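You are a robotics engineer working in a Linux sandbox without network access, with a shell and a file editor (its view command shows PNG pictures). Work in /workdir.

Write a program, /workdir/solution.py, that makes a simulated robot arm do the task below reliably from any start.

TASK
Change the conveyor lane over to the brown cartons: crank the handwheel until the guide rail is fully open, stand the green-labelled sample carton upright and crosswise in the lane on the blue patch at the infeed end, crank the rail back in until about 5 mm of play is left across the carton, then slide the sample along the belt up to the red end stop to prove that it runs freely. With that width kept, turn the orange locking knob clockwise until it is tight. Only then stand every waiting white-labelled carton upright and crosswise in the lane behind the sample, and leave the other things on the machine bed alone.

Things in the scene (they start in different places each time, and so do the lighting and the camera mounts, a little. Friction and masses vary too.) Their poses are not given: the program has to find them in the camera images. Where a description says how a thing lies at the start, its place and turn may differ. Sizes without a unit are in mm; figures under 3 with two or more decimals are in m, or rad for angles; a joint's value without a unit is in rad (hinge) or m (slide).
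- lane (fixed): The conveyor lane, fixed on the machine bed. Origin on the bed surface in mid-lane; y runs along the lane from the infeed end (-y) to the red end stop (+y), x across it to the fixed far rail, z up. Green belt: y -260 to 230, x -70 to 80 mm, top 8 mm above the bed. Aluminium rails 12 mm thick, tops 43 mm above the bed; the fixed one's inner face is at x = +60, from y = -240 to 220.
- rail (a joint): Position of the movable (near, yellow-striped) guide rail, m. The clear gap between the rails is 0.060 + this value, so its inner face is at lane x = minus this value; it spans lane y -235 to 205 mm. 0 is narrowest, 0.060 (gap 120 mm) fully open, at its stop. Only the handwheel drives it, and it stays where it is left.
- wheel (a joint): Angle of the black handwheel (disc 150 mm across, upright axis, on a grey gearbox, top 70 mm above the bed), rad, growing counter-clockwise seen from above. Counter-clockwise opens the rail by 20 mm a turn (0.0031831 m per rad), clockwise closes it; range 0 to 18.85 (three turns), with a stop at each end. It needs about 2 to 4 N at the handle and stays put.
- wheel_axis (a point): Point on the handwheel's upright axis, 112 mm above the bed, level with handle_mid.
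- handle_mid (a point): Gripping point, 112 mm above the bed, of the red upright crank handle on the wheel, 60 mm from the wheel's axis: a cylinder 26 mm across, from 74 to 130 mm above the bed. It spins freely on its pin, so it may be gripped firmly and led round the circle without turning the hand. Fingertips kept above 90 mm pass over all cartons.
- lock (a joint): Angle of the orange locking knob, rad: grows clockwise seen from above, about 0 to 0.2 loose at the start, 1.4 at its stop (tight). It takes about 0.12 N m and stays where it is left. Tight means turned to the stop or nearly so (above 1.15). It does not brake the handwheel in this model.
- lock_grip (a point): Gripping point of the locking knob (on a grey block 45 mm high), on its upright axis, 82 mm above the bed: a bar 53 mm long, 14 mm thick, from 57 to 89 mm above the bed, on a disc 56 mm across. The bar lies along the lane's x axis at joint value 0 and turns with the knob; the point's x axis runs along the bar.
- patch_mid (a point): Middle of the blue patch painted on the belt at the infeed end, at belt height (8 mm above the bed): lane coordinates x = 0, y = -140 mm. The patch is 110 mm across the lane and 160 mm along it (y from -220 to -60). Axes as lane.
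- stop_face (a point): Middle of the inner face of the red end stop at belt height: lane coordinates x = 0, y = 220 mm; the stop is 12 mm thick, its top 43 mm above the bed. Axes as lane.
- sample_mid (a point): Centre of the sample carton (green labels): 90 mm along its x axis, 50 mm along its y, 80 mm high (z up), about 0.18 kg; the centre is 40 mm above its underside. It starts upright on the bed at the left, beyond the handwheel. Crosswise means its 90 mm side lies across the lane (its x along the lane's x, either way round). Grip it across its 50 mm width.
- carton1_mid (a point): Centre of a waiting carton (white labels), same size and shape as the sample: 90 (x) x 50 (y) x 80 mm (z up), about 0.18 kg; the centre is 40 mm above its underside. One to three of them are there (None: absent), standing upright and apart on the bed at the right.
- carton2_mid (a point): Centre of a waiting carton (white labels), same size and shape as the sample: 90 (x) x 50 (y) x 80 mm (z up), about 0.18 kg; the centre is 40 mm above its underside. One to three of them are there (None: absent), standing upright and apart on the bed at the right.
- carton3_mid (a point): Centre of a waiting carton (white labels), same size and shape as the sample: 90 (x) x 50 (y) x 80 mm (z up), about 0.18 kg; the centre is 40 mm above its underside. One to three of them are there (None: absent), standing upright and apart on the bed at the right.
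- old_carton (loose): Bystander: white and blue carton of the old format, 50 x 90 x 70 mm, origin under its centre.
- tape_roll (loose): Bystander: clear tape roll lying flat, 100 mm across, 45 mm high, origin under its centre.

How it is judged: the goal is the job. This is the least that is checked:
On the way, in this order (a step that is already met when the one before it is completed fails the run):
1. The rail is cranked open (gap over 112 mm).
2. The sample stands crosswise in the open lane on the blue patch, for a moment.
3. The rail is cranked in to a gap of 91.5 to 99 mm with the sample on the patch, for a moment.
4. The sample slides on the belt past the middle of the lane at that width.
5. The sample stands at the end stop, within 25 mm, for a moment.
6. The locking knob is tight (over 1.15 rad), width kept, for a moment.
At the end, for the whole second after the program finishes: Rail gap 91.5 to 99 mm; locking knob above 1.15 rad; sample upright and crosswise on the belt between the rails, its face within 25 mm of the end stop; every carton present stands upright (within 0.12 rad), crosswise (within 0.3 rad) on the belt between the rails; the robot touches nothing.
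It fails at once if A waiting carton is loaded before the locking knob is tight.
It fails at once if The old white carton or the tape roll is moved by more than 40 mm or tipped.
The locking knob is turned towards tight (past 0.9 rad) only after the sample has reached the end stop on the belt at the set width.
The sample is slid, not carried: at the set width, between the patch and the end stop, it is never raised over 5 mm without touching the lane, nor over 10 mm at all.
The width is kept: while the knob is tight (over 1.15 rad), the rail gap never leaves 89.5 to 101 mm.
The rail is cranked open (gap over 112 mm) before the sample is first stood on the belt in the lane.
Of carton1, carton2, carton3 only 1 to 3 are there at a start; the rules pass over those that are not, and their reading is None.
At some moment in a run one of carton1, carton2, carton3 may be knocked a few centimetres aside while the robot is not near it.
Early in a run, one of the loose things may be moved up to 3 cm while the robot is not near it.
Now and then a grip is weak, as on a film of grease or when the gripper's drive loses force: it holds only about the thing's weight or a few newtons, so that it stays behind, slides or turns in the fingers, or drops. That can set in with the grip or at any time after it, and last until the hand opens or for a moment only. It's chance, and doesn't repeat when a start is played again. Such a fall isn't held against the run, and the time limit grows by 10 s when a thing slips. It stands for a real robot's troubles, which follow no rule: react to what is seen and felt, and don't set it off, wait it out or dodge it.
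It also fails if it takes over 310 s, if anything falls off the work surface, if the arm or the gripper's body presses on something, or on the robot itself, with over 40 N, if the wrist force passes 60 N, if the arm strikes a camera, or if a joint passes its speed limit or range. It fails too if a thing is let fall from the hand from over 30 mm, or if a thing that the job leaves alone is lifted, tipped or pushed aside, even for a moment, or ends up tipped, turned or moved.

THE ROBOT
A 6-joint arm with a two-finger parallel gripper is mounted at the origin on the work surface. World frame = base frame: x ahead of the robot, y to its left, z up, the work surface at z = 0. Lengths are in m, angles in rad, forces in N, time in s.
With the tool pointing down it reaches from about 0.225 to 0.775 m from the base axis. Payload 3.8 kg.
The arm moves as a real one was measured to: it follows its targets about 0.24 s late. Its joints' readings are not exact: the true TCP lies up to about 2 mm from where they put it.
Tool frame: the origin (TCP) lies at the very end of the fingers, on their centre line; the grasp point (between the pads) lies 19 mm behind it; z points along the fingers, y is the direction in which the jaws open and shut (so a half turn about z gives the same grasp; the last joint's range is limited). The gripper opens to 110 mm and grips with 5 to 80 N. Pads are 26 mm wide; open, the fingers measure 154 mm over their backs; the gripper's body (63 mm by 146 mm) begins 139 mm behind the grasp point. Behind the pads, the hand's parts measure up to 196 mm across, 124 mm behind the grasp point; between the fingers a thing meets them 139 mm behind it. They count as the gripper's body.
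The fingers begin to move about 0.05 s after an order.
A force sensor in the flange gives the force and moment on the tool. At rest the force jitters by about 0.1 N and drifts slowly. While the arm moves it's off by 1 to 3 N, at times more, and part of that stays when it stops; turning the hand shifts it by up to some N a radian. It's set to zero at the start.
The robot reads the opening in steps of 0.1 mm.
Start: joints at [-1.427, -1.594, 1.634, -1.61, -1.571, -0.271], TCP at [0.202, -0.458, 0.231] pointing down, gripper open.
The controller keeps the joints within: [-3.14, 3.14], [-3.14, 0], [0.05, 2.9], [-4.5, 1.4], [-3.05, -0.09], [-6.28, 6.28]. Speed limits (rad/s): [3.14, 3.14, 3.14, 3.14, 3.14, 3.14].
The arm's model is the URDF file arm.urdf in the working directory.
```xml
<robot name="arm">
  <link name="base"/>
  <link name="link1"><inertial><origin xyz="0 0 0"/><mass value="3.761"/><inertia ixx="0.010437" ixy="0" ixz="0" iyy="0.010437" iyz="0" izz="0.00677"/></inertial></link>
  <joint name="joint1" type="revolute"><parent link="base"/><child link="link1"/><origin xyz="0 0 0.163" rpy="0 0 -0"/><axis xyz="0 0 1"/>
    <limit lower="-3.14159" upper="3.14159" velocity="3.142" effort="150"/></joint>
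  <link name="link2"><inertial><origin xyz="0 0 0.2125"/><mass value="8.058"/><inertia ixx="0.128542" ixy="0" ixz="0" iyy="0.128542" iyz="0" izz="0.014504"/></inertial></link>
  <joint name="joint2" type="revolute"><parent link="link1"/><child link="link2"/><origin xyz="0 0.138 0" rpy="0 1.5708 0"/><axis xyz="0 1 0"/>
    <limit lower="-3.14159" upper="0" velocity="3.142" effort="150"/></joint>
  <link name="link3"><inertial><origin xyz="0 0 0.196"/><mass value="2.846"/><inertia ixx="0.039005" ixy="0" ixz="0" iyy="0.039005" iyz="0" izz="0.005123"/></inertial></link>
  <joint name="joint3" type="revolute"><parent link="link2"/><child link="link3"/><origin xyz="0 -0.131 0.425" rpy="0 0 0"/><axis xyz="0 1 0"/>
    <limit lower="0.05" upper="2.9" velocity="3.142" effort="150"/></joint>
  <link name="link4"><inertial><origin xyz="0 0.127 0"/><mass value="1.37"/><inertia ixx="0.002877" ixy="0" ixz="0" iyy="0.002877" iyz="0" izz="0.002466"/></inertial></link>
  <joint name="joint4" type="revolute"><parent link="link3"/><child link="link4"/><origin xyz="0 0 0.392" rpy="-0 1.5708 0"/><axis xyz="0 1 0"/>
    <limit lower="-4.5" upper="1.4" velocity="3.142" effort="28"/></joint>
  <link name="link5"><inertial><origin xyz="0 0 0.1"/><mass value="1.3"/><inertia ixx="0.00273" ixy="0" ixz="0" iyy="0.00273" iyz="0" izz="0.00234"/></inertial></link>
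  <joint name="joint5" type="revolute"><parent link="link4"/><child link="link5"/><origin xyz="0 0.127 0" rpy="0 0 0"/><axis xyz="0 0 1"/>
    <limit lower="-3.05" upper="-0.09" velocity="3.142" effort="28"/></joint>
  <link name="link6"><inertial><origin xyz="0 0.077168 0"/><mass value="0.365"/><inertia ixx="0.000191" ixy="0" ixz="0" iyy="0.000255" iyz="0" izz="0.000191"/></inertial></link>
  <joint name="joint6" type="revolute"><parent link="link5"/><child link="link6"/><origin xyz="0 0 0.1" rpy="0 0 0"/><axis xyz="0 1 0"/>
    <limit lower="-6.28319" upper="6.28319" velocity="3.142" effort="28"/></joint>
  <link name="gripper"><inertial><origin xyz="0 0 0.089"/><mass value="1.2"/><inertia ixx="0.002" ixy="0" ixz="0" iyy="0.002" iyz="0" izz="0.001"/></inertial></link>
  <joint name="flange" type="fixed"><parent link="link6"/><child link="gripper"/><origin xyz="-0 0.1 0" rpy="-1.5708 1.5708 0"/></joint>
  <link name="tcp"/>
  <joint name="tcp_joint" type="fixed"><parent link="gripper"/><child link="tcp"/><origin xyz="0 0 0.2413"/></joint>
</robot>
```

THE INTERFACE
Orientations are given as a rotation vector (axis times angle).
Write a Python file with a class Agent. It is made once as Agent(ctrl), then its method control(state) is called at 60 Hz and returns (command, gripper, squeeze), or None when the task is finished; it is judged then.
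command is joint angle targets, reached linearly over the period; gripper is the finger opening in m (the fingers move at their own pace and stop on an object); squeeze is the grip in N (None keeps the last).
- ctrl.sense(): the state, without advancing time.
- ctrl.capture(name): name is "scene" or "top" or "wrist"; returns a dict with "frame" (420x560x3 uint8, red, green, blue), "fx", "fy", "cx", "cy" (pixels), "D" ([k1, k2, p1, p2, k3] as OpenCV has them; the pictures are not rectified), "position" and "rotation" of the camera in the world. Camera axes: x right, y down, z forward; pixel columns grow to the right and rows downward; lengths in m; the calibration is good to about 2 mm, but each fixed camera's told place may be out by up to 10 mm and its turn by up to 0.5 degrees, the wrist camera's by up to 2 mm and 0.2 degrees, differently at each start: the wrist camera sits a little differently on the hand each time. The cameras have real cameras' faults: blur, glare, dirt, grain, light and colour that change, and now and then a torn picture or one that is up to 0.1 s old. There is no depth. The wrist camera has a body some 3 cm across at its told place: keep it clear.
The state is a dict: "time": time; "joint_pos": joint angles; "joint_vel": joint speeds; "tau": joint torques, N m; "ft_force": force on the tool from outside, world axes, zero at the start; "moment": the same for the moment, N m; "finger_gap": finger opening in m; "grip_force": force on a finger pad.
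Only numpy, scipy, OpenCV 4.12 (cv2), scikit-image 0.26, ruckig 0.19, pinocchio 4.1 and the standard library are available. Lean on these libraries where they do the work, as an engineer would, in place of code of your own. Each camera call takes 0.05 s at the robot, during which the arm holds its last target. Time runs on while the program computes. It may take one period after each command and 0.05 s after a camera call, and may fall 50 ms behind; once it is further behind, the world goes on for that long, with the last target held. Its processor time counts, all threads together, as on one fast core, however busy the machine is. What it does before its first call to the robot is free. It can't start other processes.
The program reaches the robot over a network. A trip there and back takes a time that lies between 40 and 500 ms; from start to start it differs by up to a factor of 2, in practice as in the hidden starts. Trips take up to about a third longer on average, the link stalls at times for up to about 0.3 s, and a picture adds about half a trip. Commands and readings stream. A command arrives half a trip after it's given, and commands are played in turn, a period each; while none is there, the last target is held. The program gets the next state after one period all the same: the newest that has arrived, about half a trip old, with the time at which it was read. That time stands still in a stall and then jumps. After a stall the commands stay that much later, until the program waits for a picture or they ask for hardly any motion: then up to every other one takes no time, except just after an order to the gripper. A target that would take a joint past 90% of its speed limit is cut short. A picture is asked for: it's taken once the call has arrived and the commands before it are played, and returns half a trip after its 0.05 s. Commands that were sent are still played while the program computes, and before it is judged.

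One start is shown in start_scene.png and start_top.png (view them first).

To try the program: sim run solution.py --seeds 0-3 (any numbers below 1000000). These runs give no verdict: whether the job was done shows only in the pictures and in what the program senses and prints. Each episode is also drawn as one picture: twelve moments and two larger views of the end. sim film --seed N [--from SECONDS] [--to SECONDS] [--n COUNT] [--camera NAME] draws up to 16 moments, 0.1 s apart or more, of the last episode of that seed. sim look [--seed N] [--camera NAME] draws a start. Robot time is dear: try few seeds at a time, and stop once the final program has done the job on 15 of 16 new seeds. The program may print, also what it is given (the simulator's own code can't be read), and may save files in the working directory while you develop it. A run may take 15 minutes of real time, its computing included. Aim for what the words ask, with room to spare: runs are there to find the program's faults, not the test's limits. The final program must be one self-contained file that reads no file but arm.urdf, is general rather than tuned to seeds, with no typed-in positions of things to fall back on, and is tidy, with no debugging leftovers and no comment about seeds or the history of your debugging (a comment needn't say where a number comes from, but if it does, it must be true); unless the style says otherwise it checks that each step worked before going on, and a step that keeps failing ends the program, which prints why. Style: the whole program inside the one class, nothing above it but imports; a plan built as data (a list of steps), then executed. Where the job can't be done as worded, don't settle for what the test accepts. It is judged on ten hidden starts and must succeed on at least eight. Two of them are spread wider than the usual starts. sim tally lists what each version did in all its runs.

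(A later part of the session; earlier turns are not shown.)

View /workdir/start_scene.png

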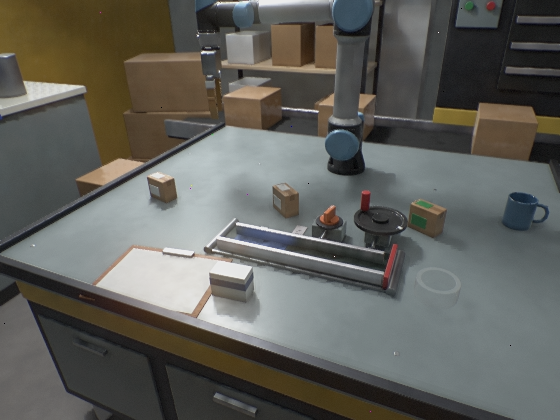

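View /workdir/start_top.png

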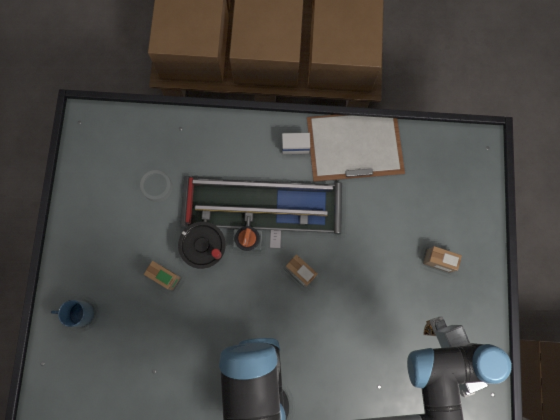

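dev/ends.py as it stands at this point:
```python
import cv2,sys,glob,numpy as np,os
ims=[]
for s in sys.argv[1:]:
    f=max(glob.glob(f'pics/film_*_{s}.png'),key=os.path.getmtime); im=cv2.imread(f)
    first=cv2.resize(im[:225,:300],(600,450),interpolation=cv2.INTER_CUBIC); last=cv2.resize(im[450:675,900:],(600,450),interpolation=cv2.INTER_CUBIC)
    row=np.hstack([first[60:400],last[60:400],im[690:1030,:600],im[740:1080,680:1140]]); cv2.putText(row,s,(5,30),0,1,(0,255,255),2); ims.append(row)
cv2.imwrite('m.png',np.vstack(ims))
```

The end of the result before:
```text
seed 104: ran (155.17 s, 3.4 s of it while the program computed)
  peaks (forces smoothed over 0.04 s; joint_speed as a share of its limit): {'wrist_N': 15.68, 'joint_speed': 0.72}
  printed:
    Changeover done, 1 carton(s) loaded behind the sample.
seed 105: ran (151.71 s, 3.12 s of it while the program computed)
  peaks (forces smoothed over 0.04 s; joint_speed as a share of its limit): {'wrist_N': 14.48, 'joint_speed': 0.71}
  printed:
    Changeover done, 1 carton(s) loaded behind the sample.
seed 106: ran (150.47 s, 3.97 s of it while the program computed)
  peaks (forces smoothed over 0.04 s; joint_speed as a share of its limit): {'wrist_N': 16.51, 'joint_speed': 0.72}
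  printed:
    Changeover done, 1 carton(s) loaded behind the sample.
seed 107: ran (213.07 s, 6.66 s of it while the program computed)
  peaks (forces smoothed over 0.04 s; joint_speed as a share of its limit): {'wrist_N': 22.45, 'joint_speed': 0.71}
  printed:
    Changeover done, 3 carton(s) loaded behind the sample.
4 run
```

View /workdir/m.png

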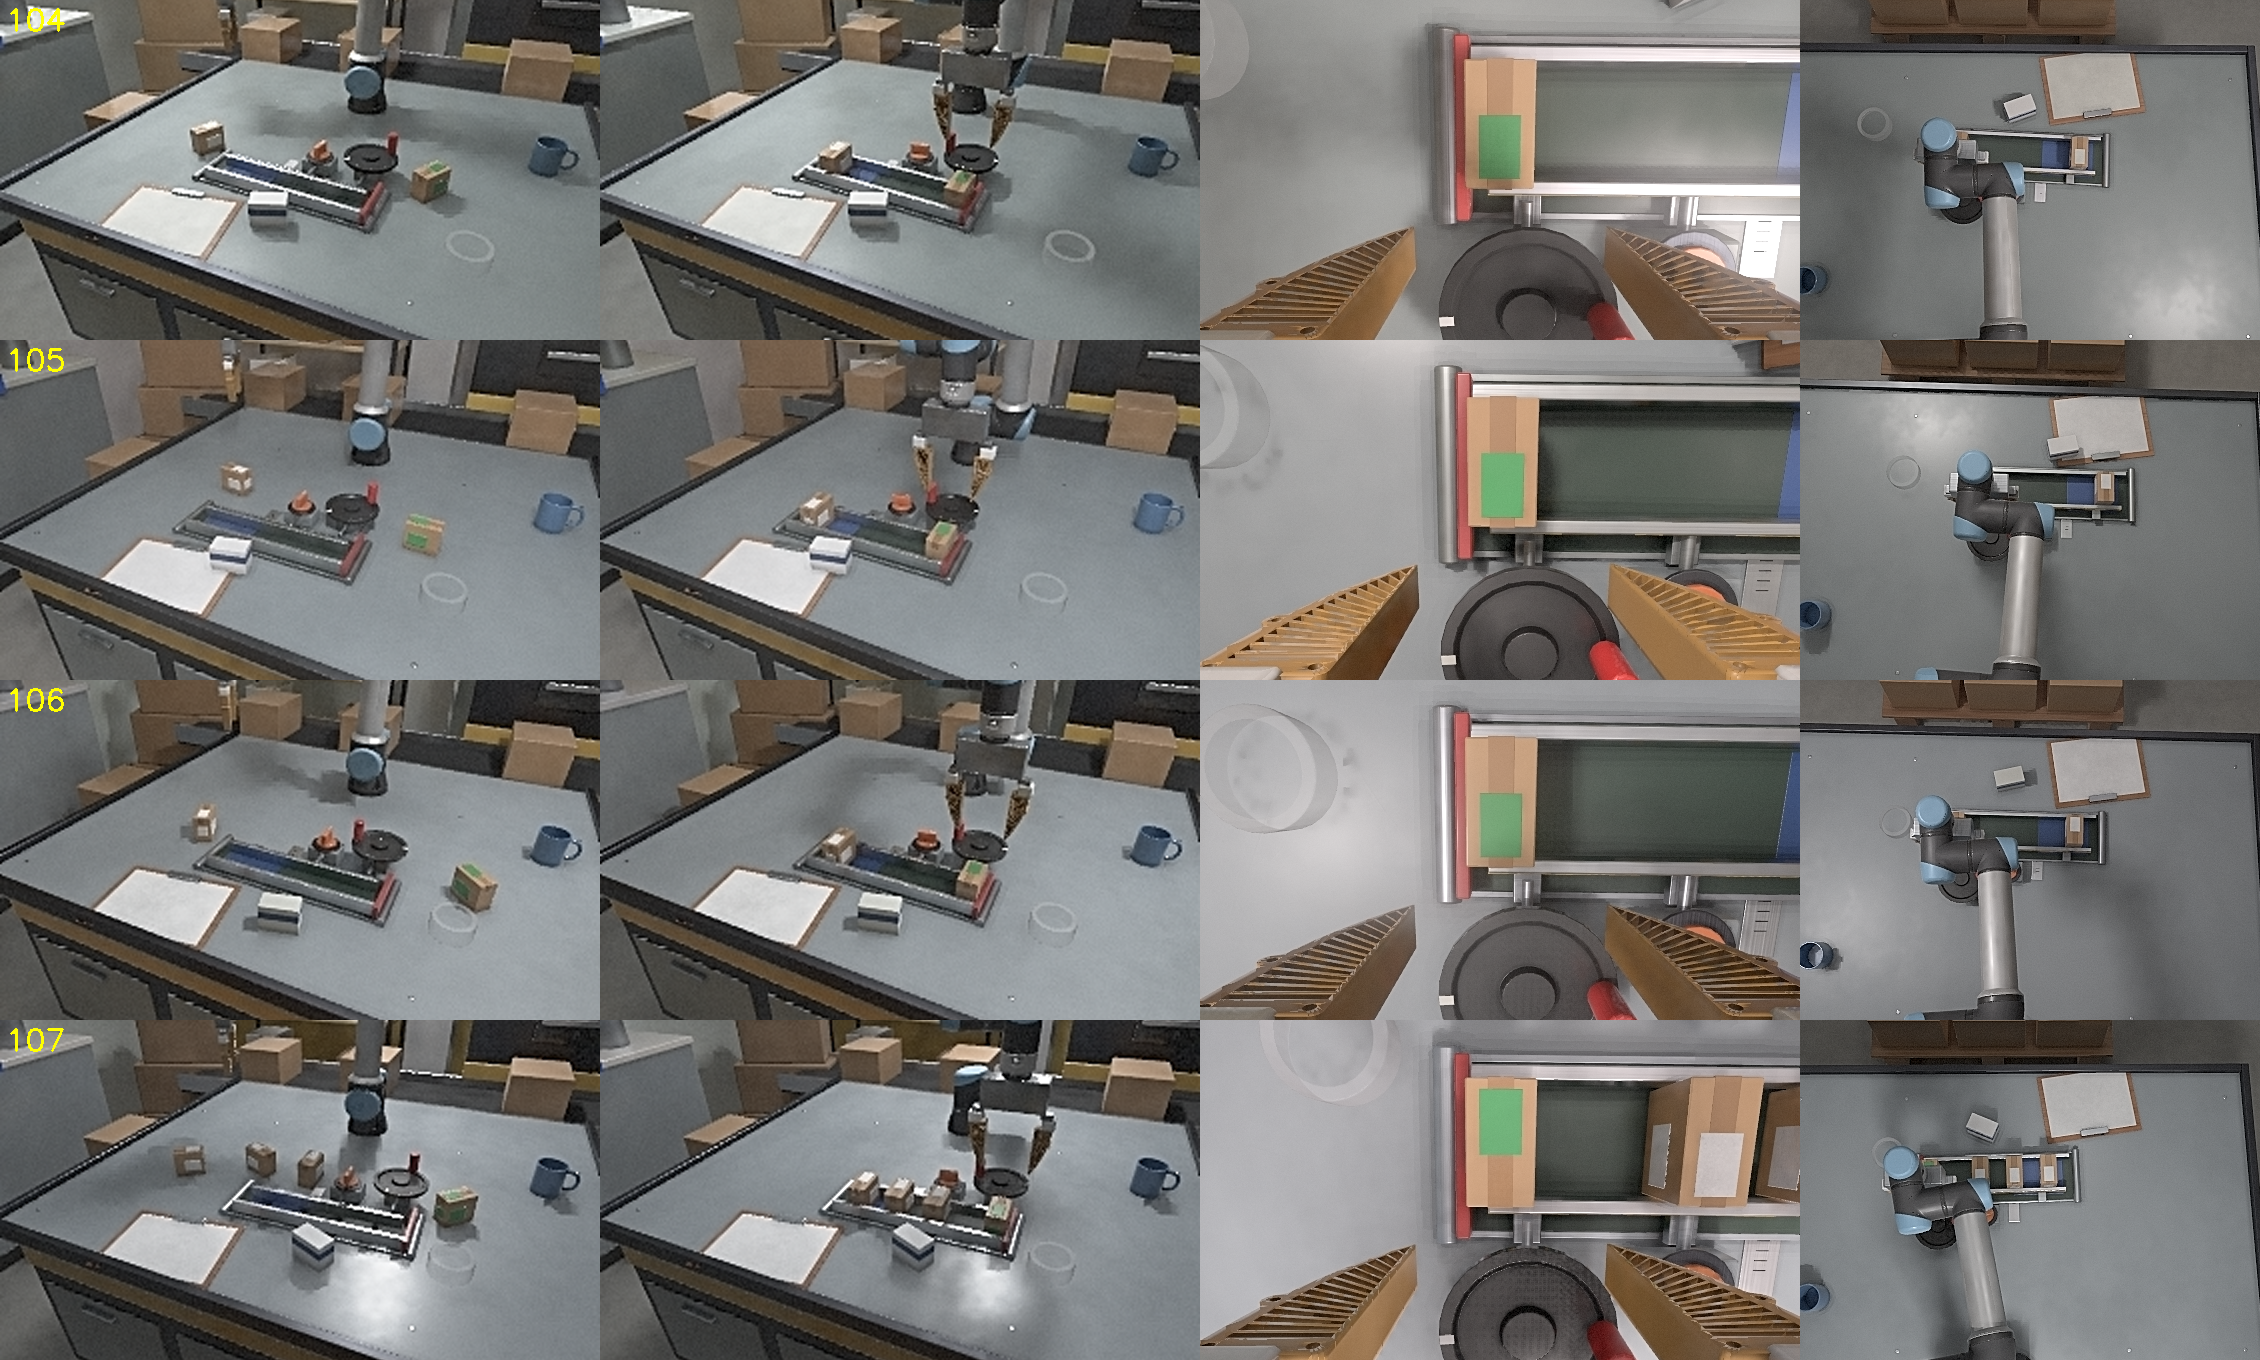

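```bash
cd /workdir && sim run solution.py --seeds 108-111 | grep -v drawn; python dev/ends.py 108 109 110 111
```

View /workdir/m.png

```text
seed 108: ran (177.37 s, 4.81 s of it while the program computed)
  peaks (forces smoothed over 0.04 s; joint_speed as a share of its limit): {'wrist_N': 18.02, 'joint_speed': 0.71}
  printed:
    Changeover done, 2 carton(s) loaded behind the sample.
seed 109: ran (218.72 s, 7.94 s of it while the program computed)
  peaks (forces smoothed over 0.04 s; joint_speed as a share of its limit): {'wrist_N': 16.68, 'joint_speed': 0.71}
  printed:
    Changeover done, 3 carton(s) loaded behind the sample.
seed 110: ran (172.57 s, 5.22 s of it while the program computed)
  peaks (forces smoothed over 0.04 s; joint_speed as a share of its limit): {'wrist_N': 32.14, 'joint_speed': 0.74}
  printed:
    138 s: load the waiting cartons, try 1: the carton slid in the fingers
    Changeover done, 1 carton(s) loaded behind the sample.
seed 111: ran (179.14 s, 5.24 s of it while the program computed)
  peaks (forces smoothed over 0.04 s; joint_speed as a share of its limit): {'wrist_N': 19.06, 'joint_speed': 0.71}
  printed:
    Changeover done, 2 carton(s) loaded behind the sample.
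4 run
```

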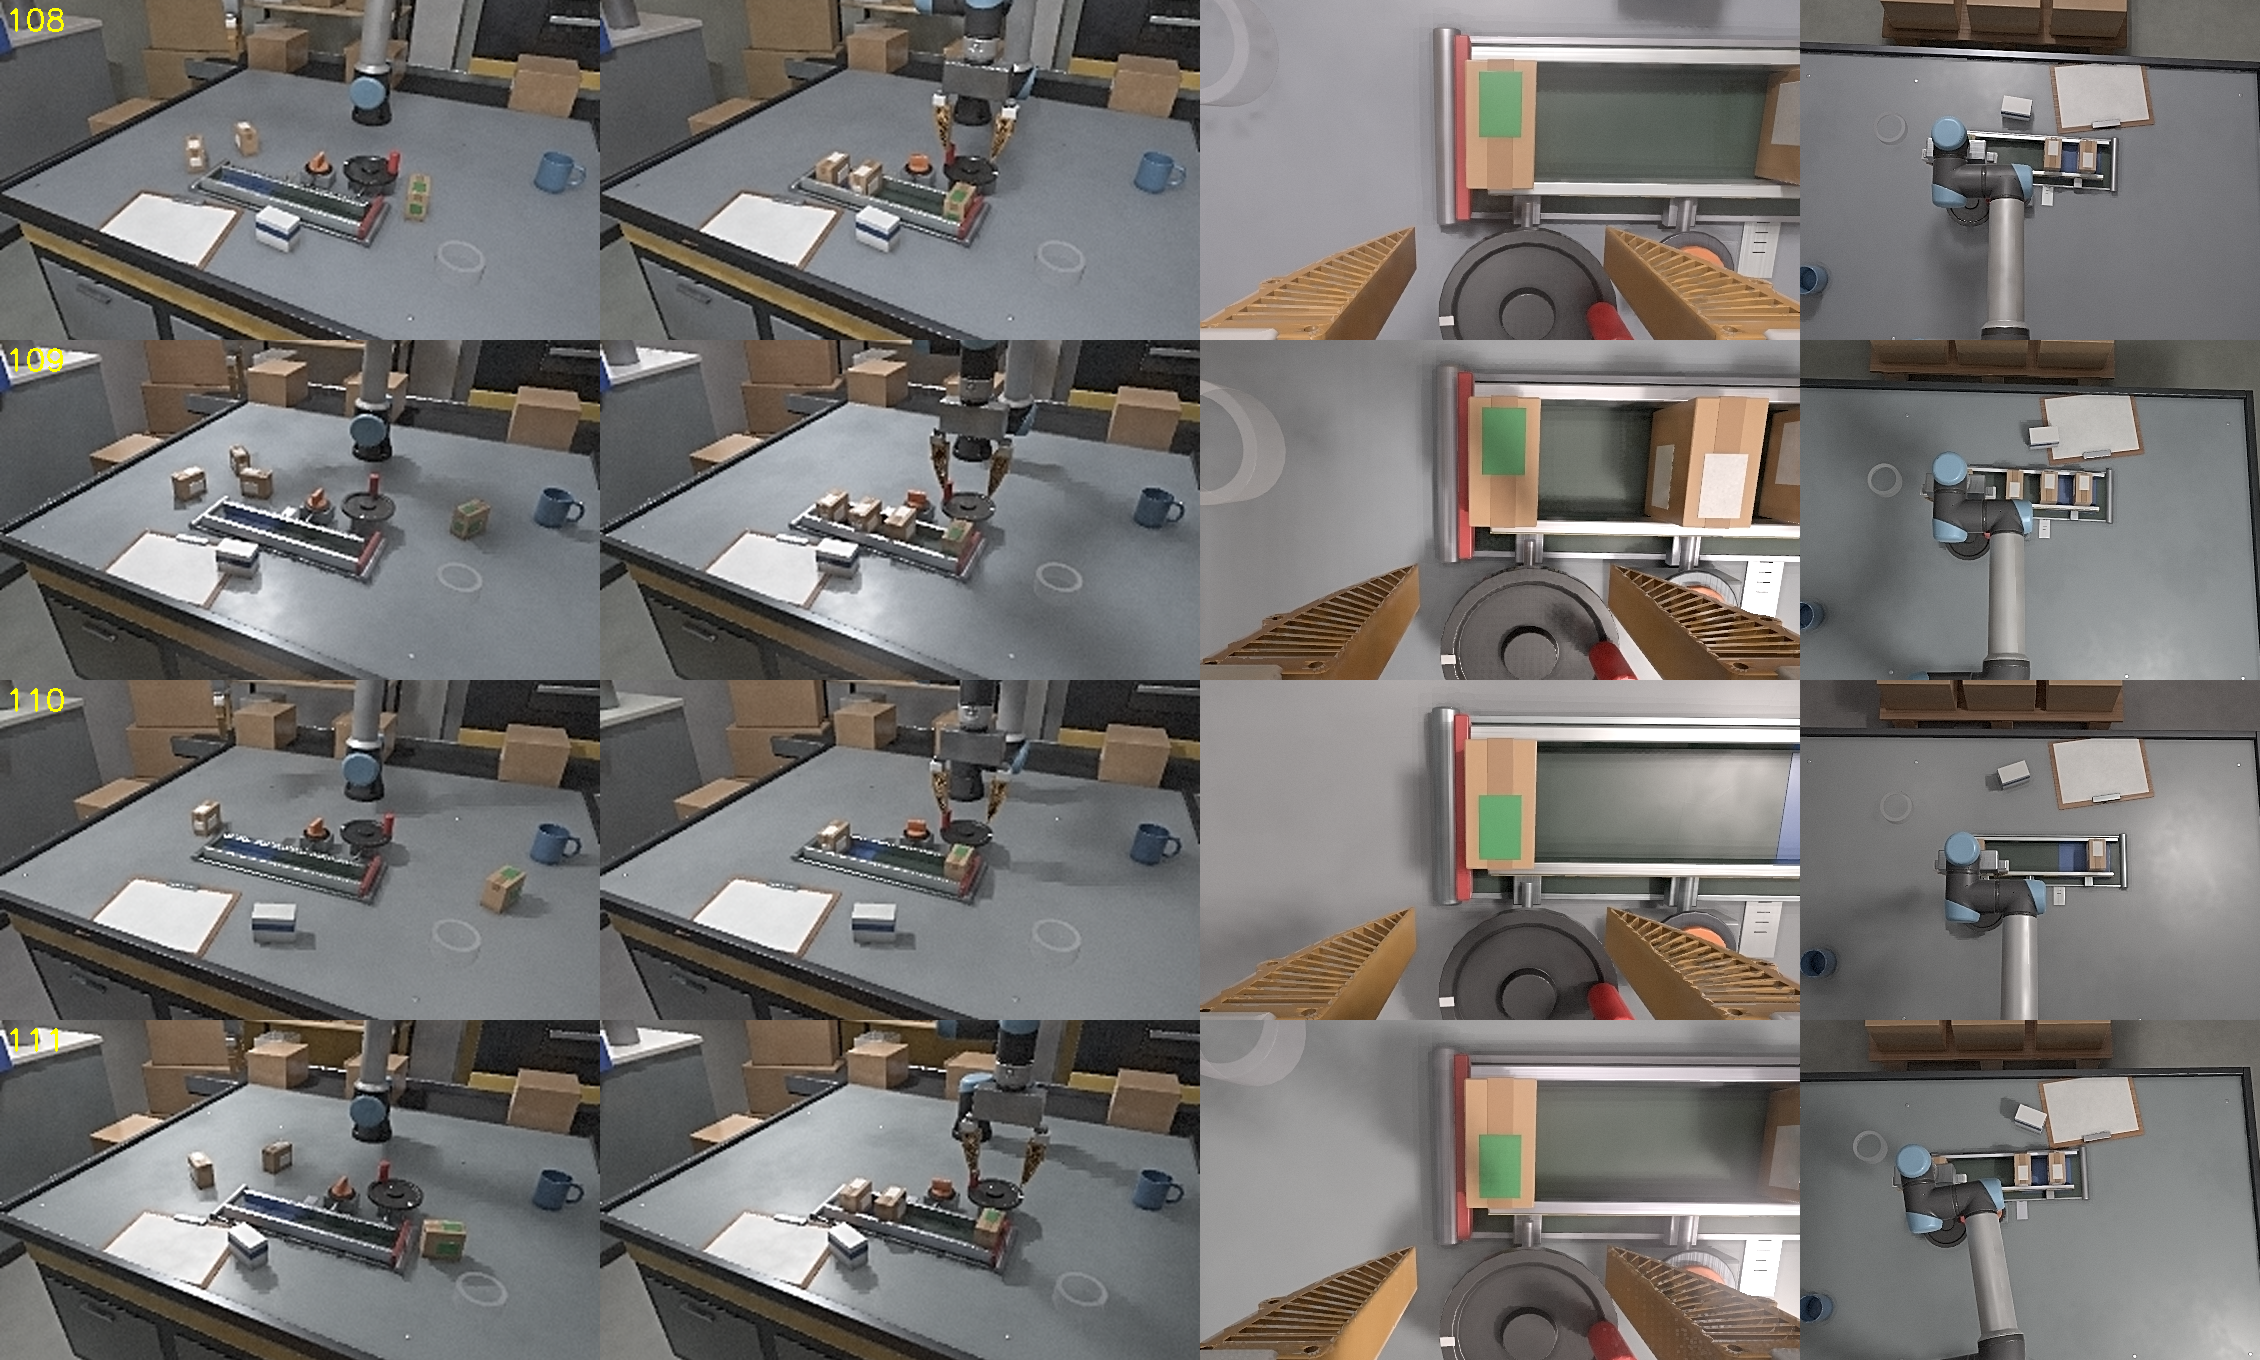

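```bash
cd /workdir && sim film --seed 110 --from 130.5 --to 138 --n 16 --camera wrist
```

View /workdir/pics/part_2_110.png

```text
picture: /workdir/pics/part_2_110.png
```

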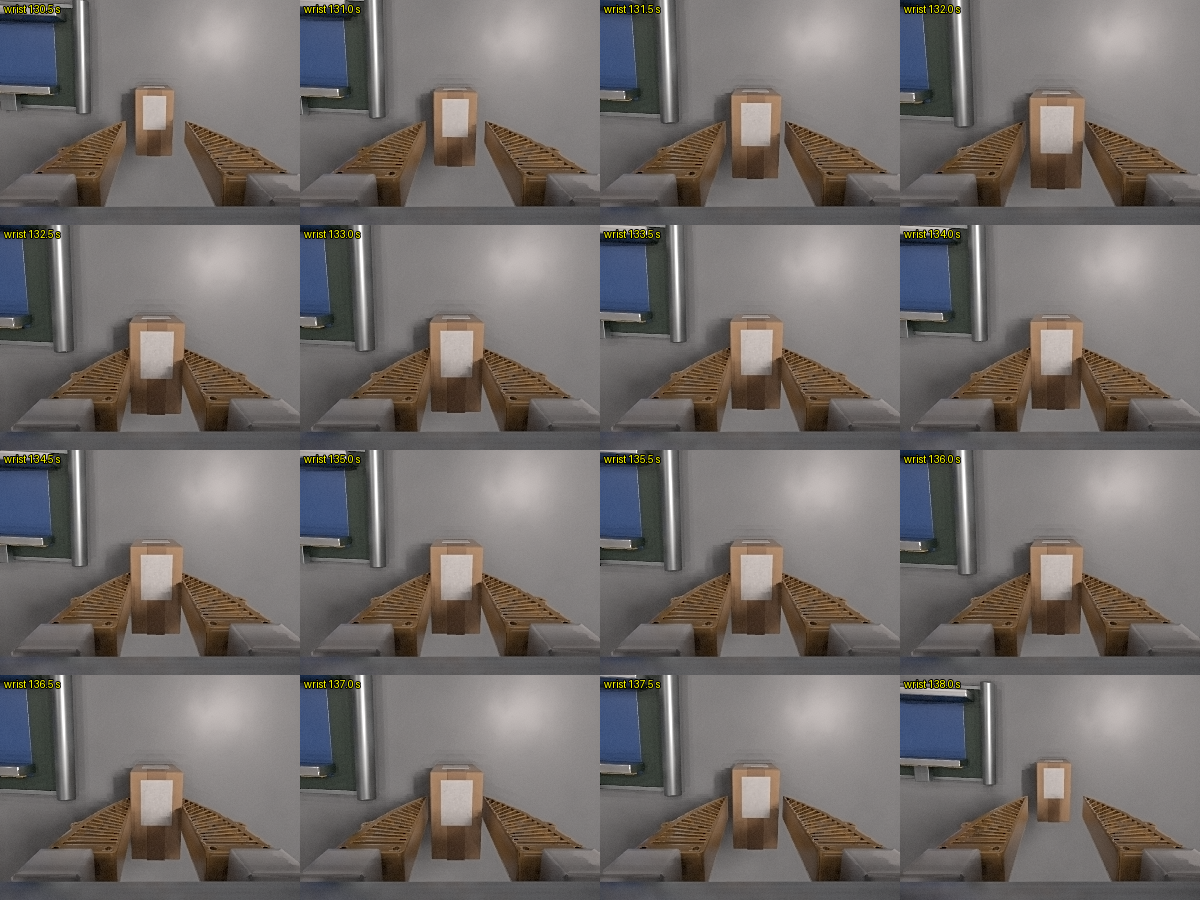

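```bash
cd /workdir && sim run solution.py --seeds 112-115 | grep -v drawn; python dev/ends.py 112 113 114 115; md5sum solution.py; sim tally
```

View /workdir/m.png

```text
seed 112: ran (175.62 s, 4.82 s of it while the program computed)
  peaks (forces smoothed over 0.04 s; joint_speed as a share of its limit): {'wrist_N': 24.66, 'joint_speed': 0.74}
  printed:
    141 s: load the waiting cartons, try 1: the carton slipped out of the fingers
    Changeover done, 1 carton(s) loaded behind the sample.
seed 113: ran (151.5 s, 3.64 s of it while the program computed)
  peaks (forces smoothed over 0.04 s; joint_speed as a share of its limit): {'wrist_N': 15.62, 'joint_speed': 0.72}
  printed:
    Changeover done, 1 carton(s) loaded behind the sample.
seed 114: ran (151.52 s, 3.77 s of it while the program computed)
  peaks (forces smoothed over 0.04 s; joint_speed as a share of its limit): {'wrist_N': 14.94, 'joint_speed': 0.71}
  printed:
    Changeover done, 1 carton(s) loaded behind the sample.
seed 115: ran (301.78 s, 26.53 s of it while the program computed)
  peaks (forces smoothed over 0.04 s; joint_speed as a share of its limit): {'wrist_N': 15.55, 'joint_speed': 0.73}
  printed:
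    234 s: check the result, try 1: a carton is out of sight or has fallen over
    300 s: check the result, try 2: the carton would not go between the rails
    Stopped: could not check the result in 2 tries.
4 run
9b0cc50319c8168b915da18bb640a135  solution.py
version 1, dev/probe0.py: 1 runs, on seeds 0; peak wrist force 0 N, highest fall 0 mm, largest shift of a thing to be left alone 0 mm
version 2, dev/probe1.py: 4 runs, on seeds 0-3; peak wrist force 2 N, highest fall 0 mm, largest shift of a thing to be left alone 0 mm
version 3, dev/logged.py: 1 runs, on seeds 0; peak wrist force 32 N, highest fall 0 mm, largest shift of a thing to be left alone 0 mm
version 4, dev/logged.py: 1 runs, on seeds 1; peak wrist force 17 N, highest fall 0 mm, largest shift of a thing to be left alone 0 mm
version 5, dev/logged.py: 3 runs, on seeds 0,2-3; peak wrist force 15 N, highest fall 0 mm, largest shift of a thing to be left alone 0 mm
version 6, dev/logged.py: 2 runs, on seeds 0,2; peak wrist force 19 N, highest fall 0 mm, largest shift of a thing to be left alone 0 mm
version 7, dev/logged.py: 4 runs, on seeds 0,4-6; peak wrist force 19 N, highest fall 0 mm, largest shift of a thing to be left alone 0 mm
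version 8, dev/logged.py: 4 runs, on seeds 0,11,22,24; peak wrist force 26 N, highest fall 13 mm, largest shift of a thing to be left alone 0 mm
version 9, dev/logged.py: 4 runs, on seeds 22,30-32; peak wrist force 24 N, highest fall 0 mm, largest shift of a thing to be left alone 0 mm
version 10, dev/injA.py: 2 runs, on seeds 30,32; peak wrist force 16 N, highest fall 36 mm, largest shift of a thing to be left alone 0 mm
version 11, dev/injB.py: 2 runs, on seeds 5,31; peak wrist force 15 N, highest fall 114 mm, largest shift of a thing to be left alone 0 mm
version 12, solution.py as it stands: 16 runs, on seeds 100-115; peak wrist force 32 N, highest fall 0 mm, largest shift of a thing to be left alone 0 mm
```

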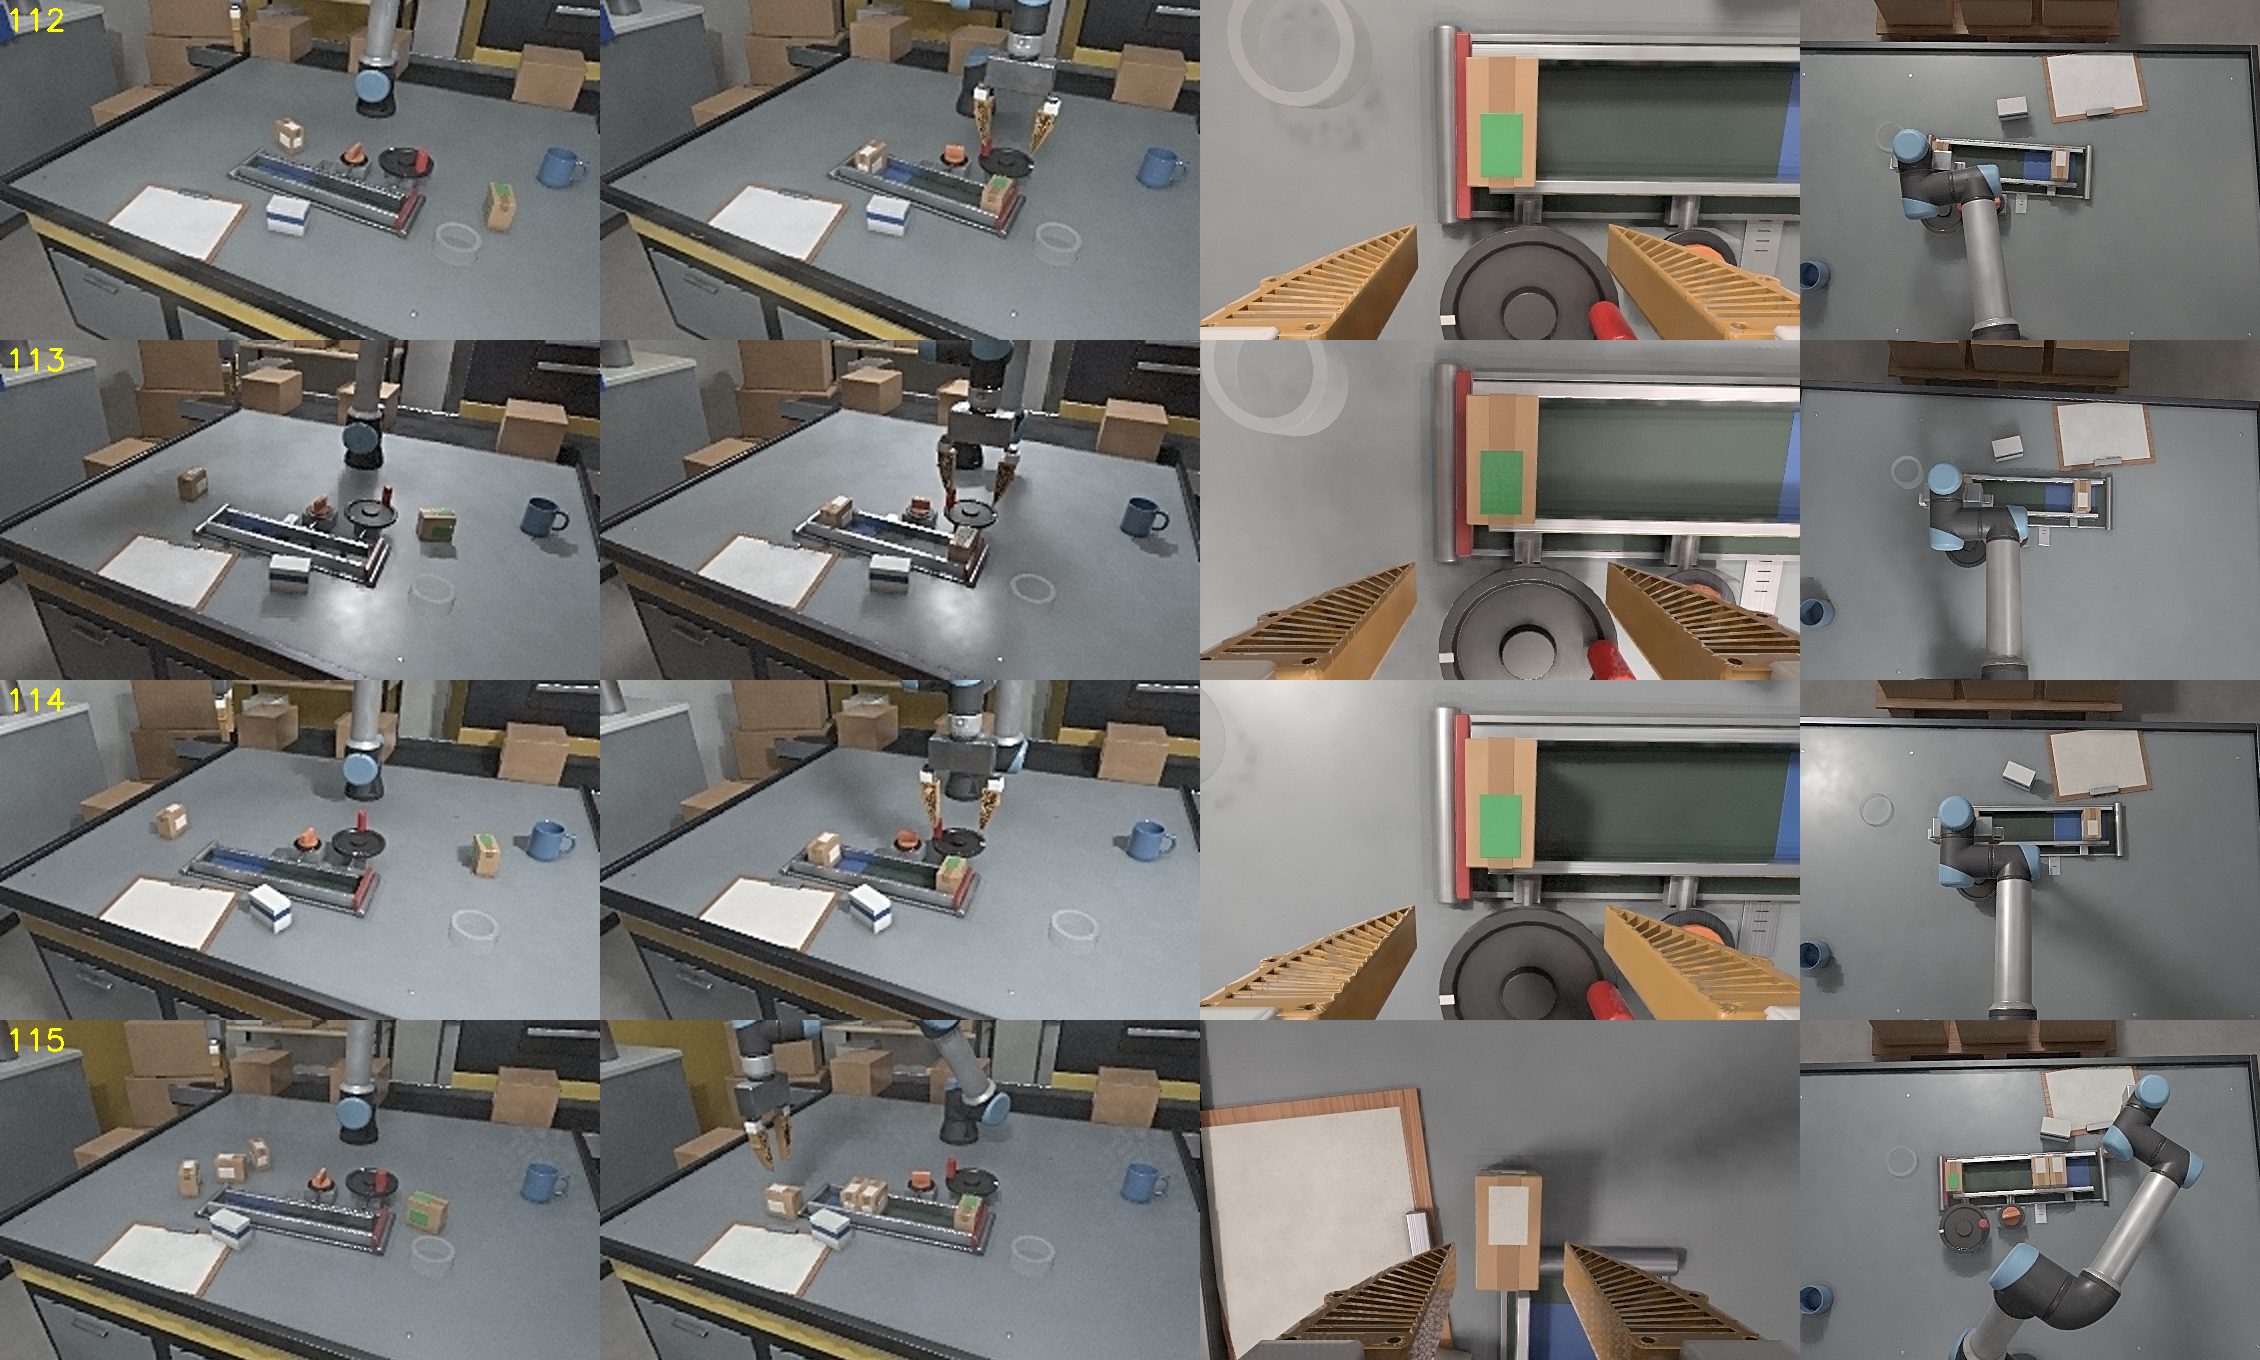

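```bash
cd /workdir && sim film --seed 115 --from 120 --to 300 --n 16 --camera top; sim film --seed 115 --from 120 --to 235 --n 16 --camera wrist; ls pics | grep 115
```

View /workdir/pics/part_3_115.png

View /workdir/pics/part_4_115.png

```text
picture: /workdir/pics/part_3_115.png
picture: /workdir/pics/part_4_115.png
film_44_115.png
part_3_115.png
part_4_115.png
```

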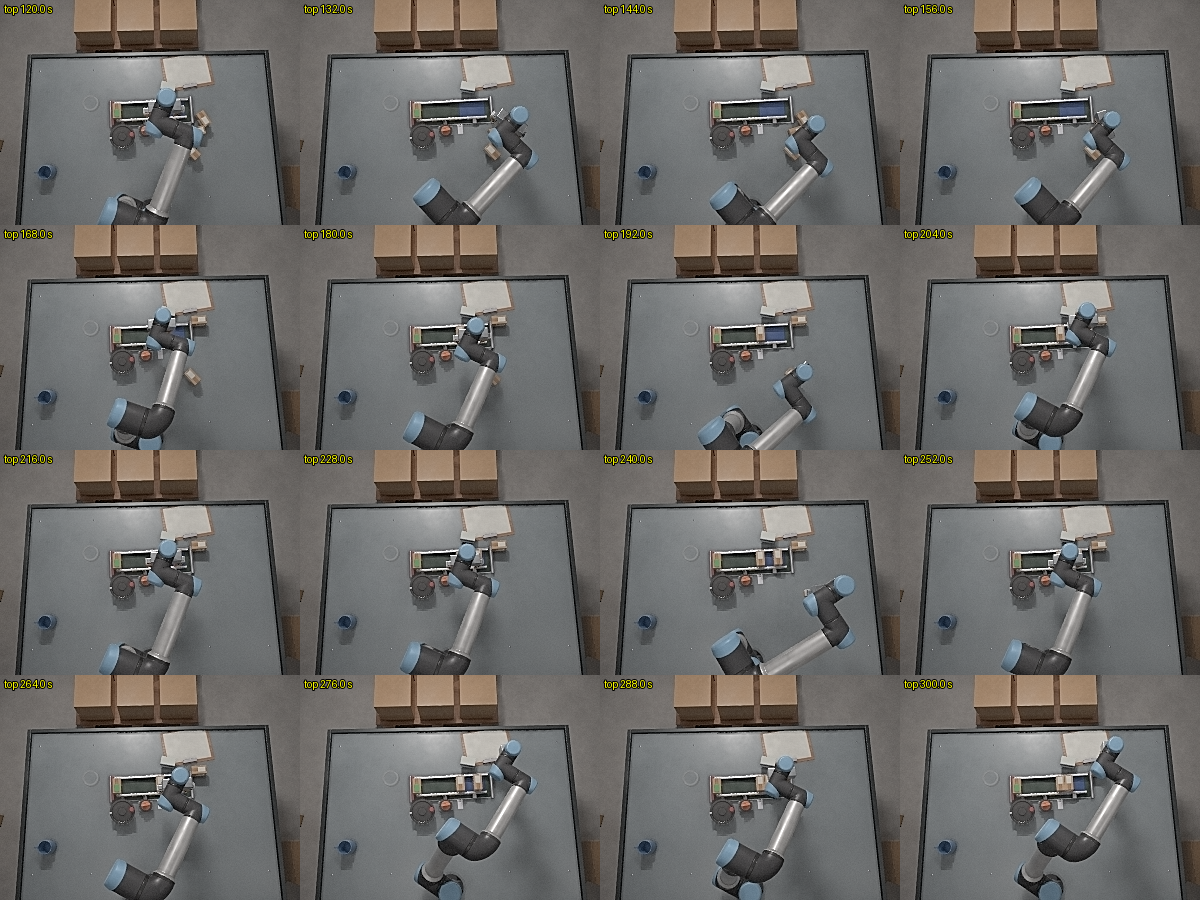

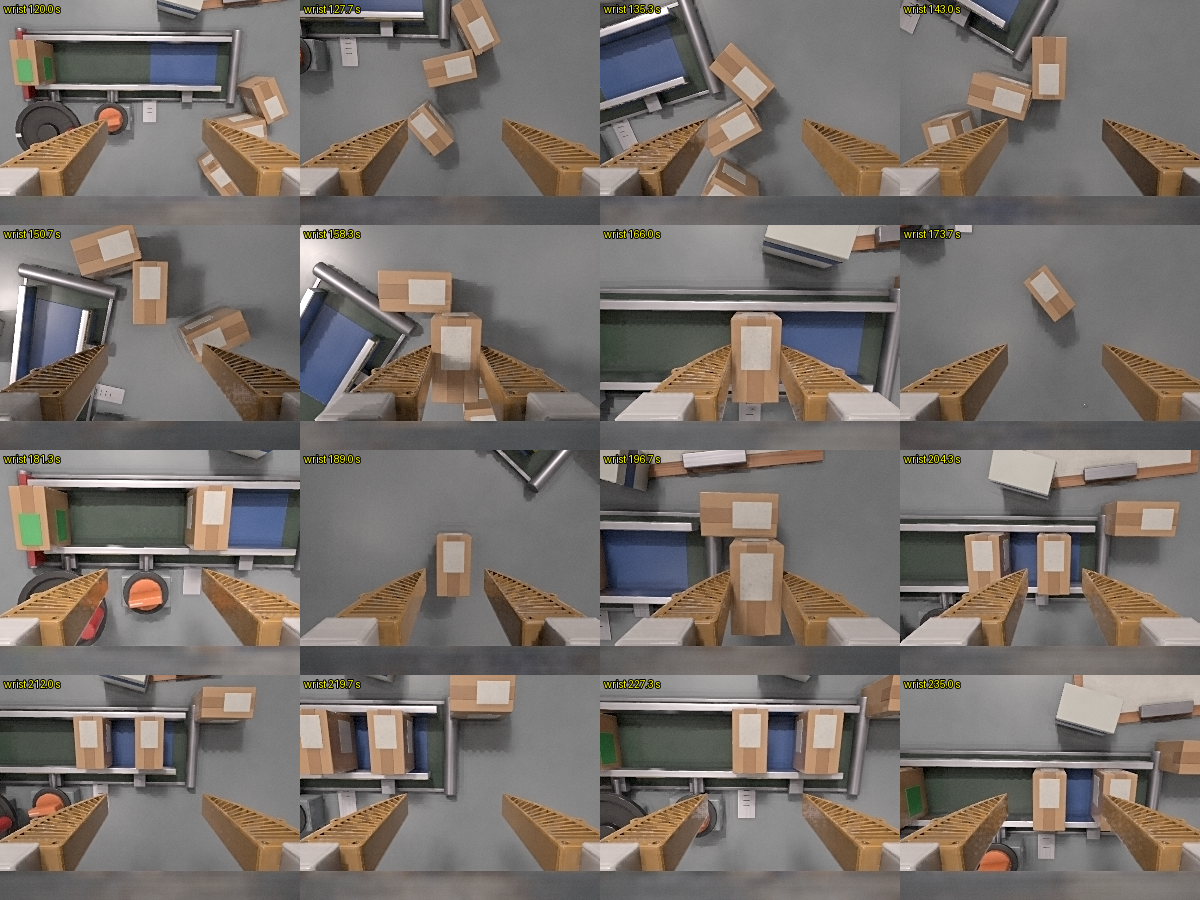

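```bash
cd /workdir && sim film --seed 115 --from 157 --to 163 --n 12 --camera wrist; sim film --seed 115 --from 244 --to 300 --n 16 --camera wrist
```

View /workdir/pics/part_5_115.png

View /workdir/pics/part_6_115.png

```text
picture: /workdir/pics/part_5_115.png
picture: /workdir/pics/part_6_115.png
```

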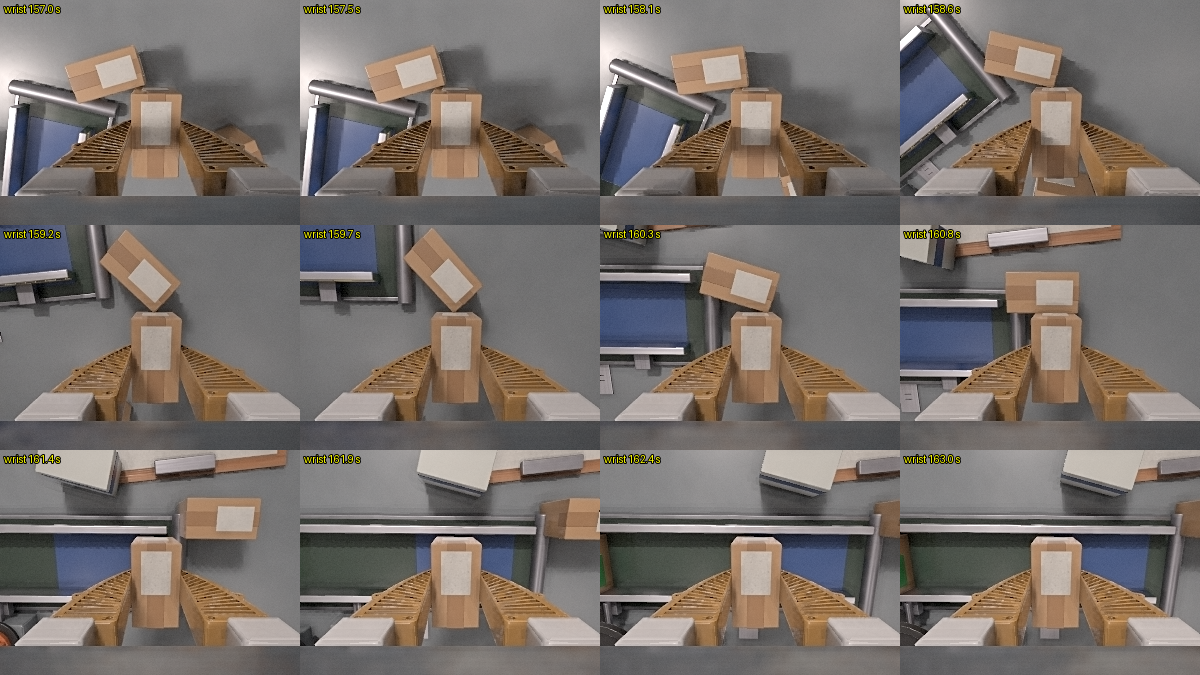

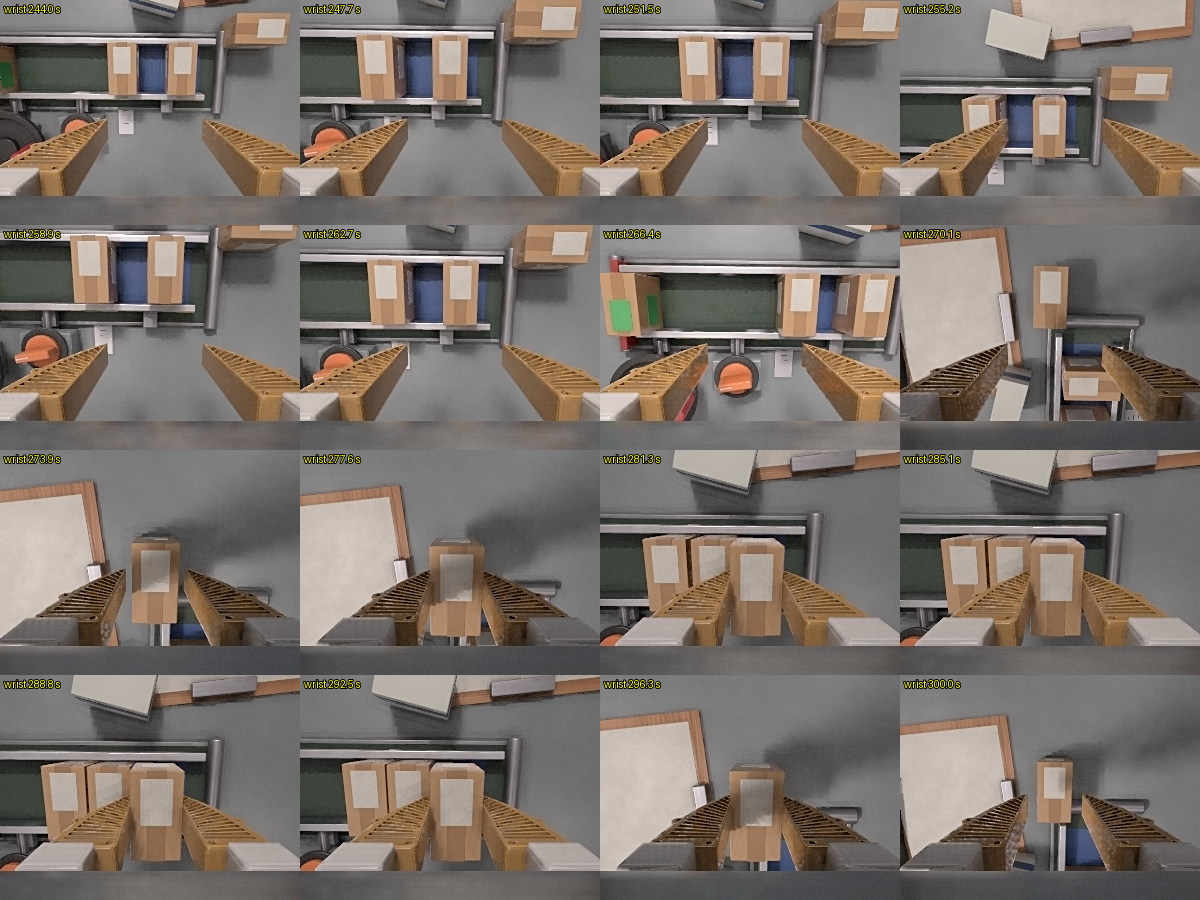

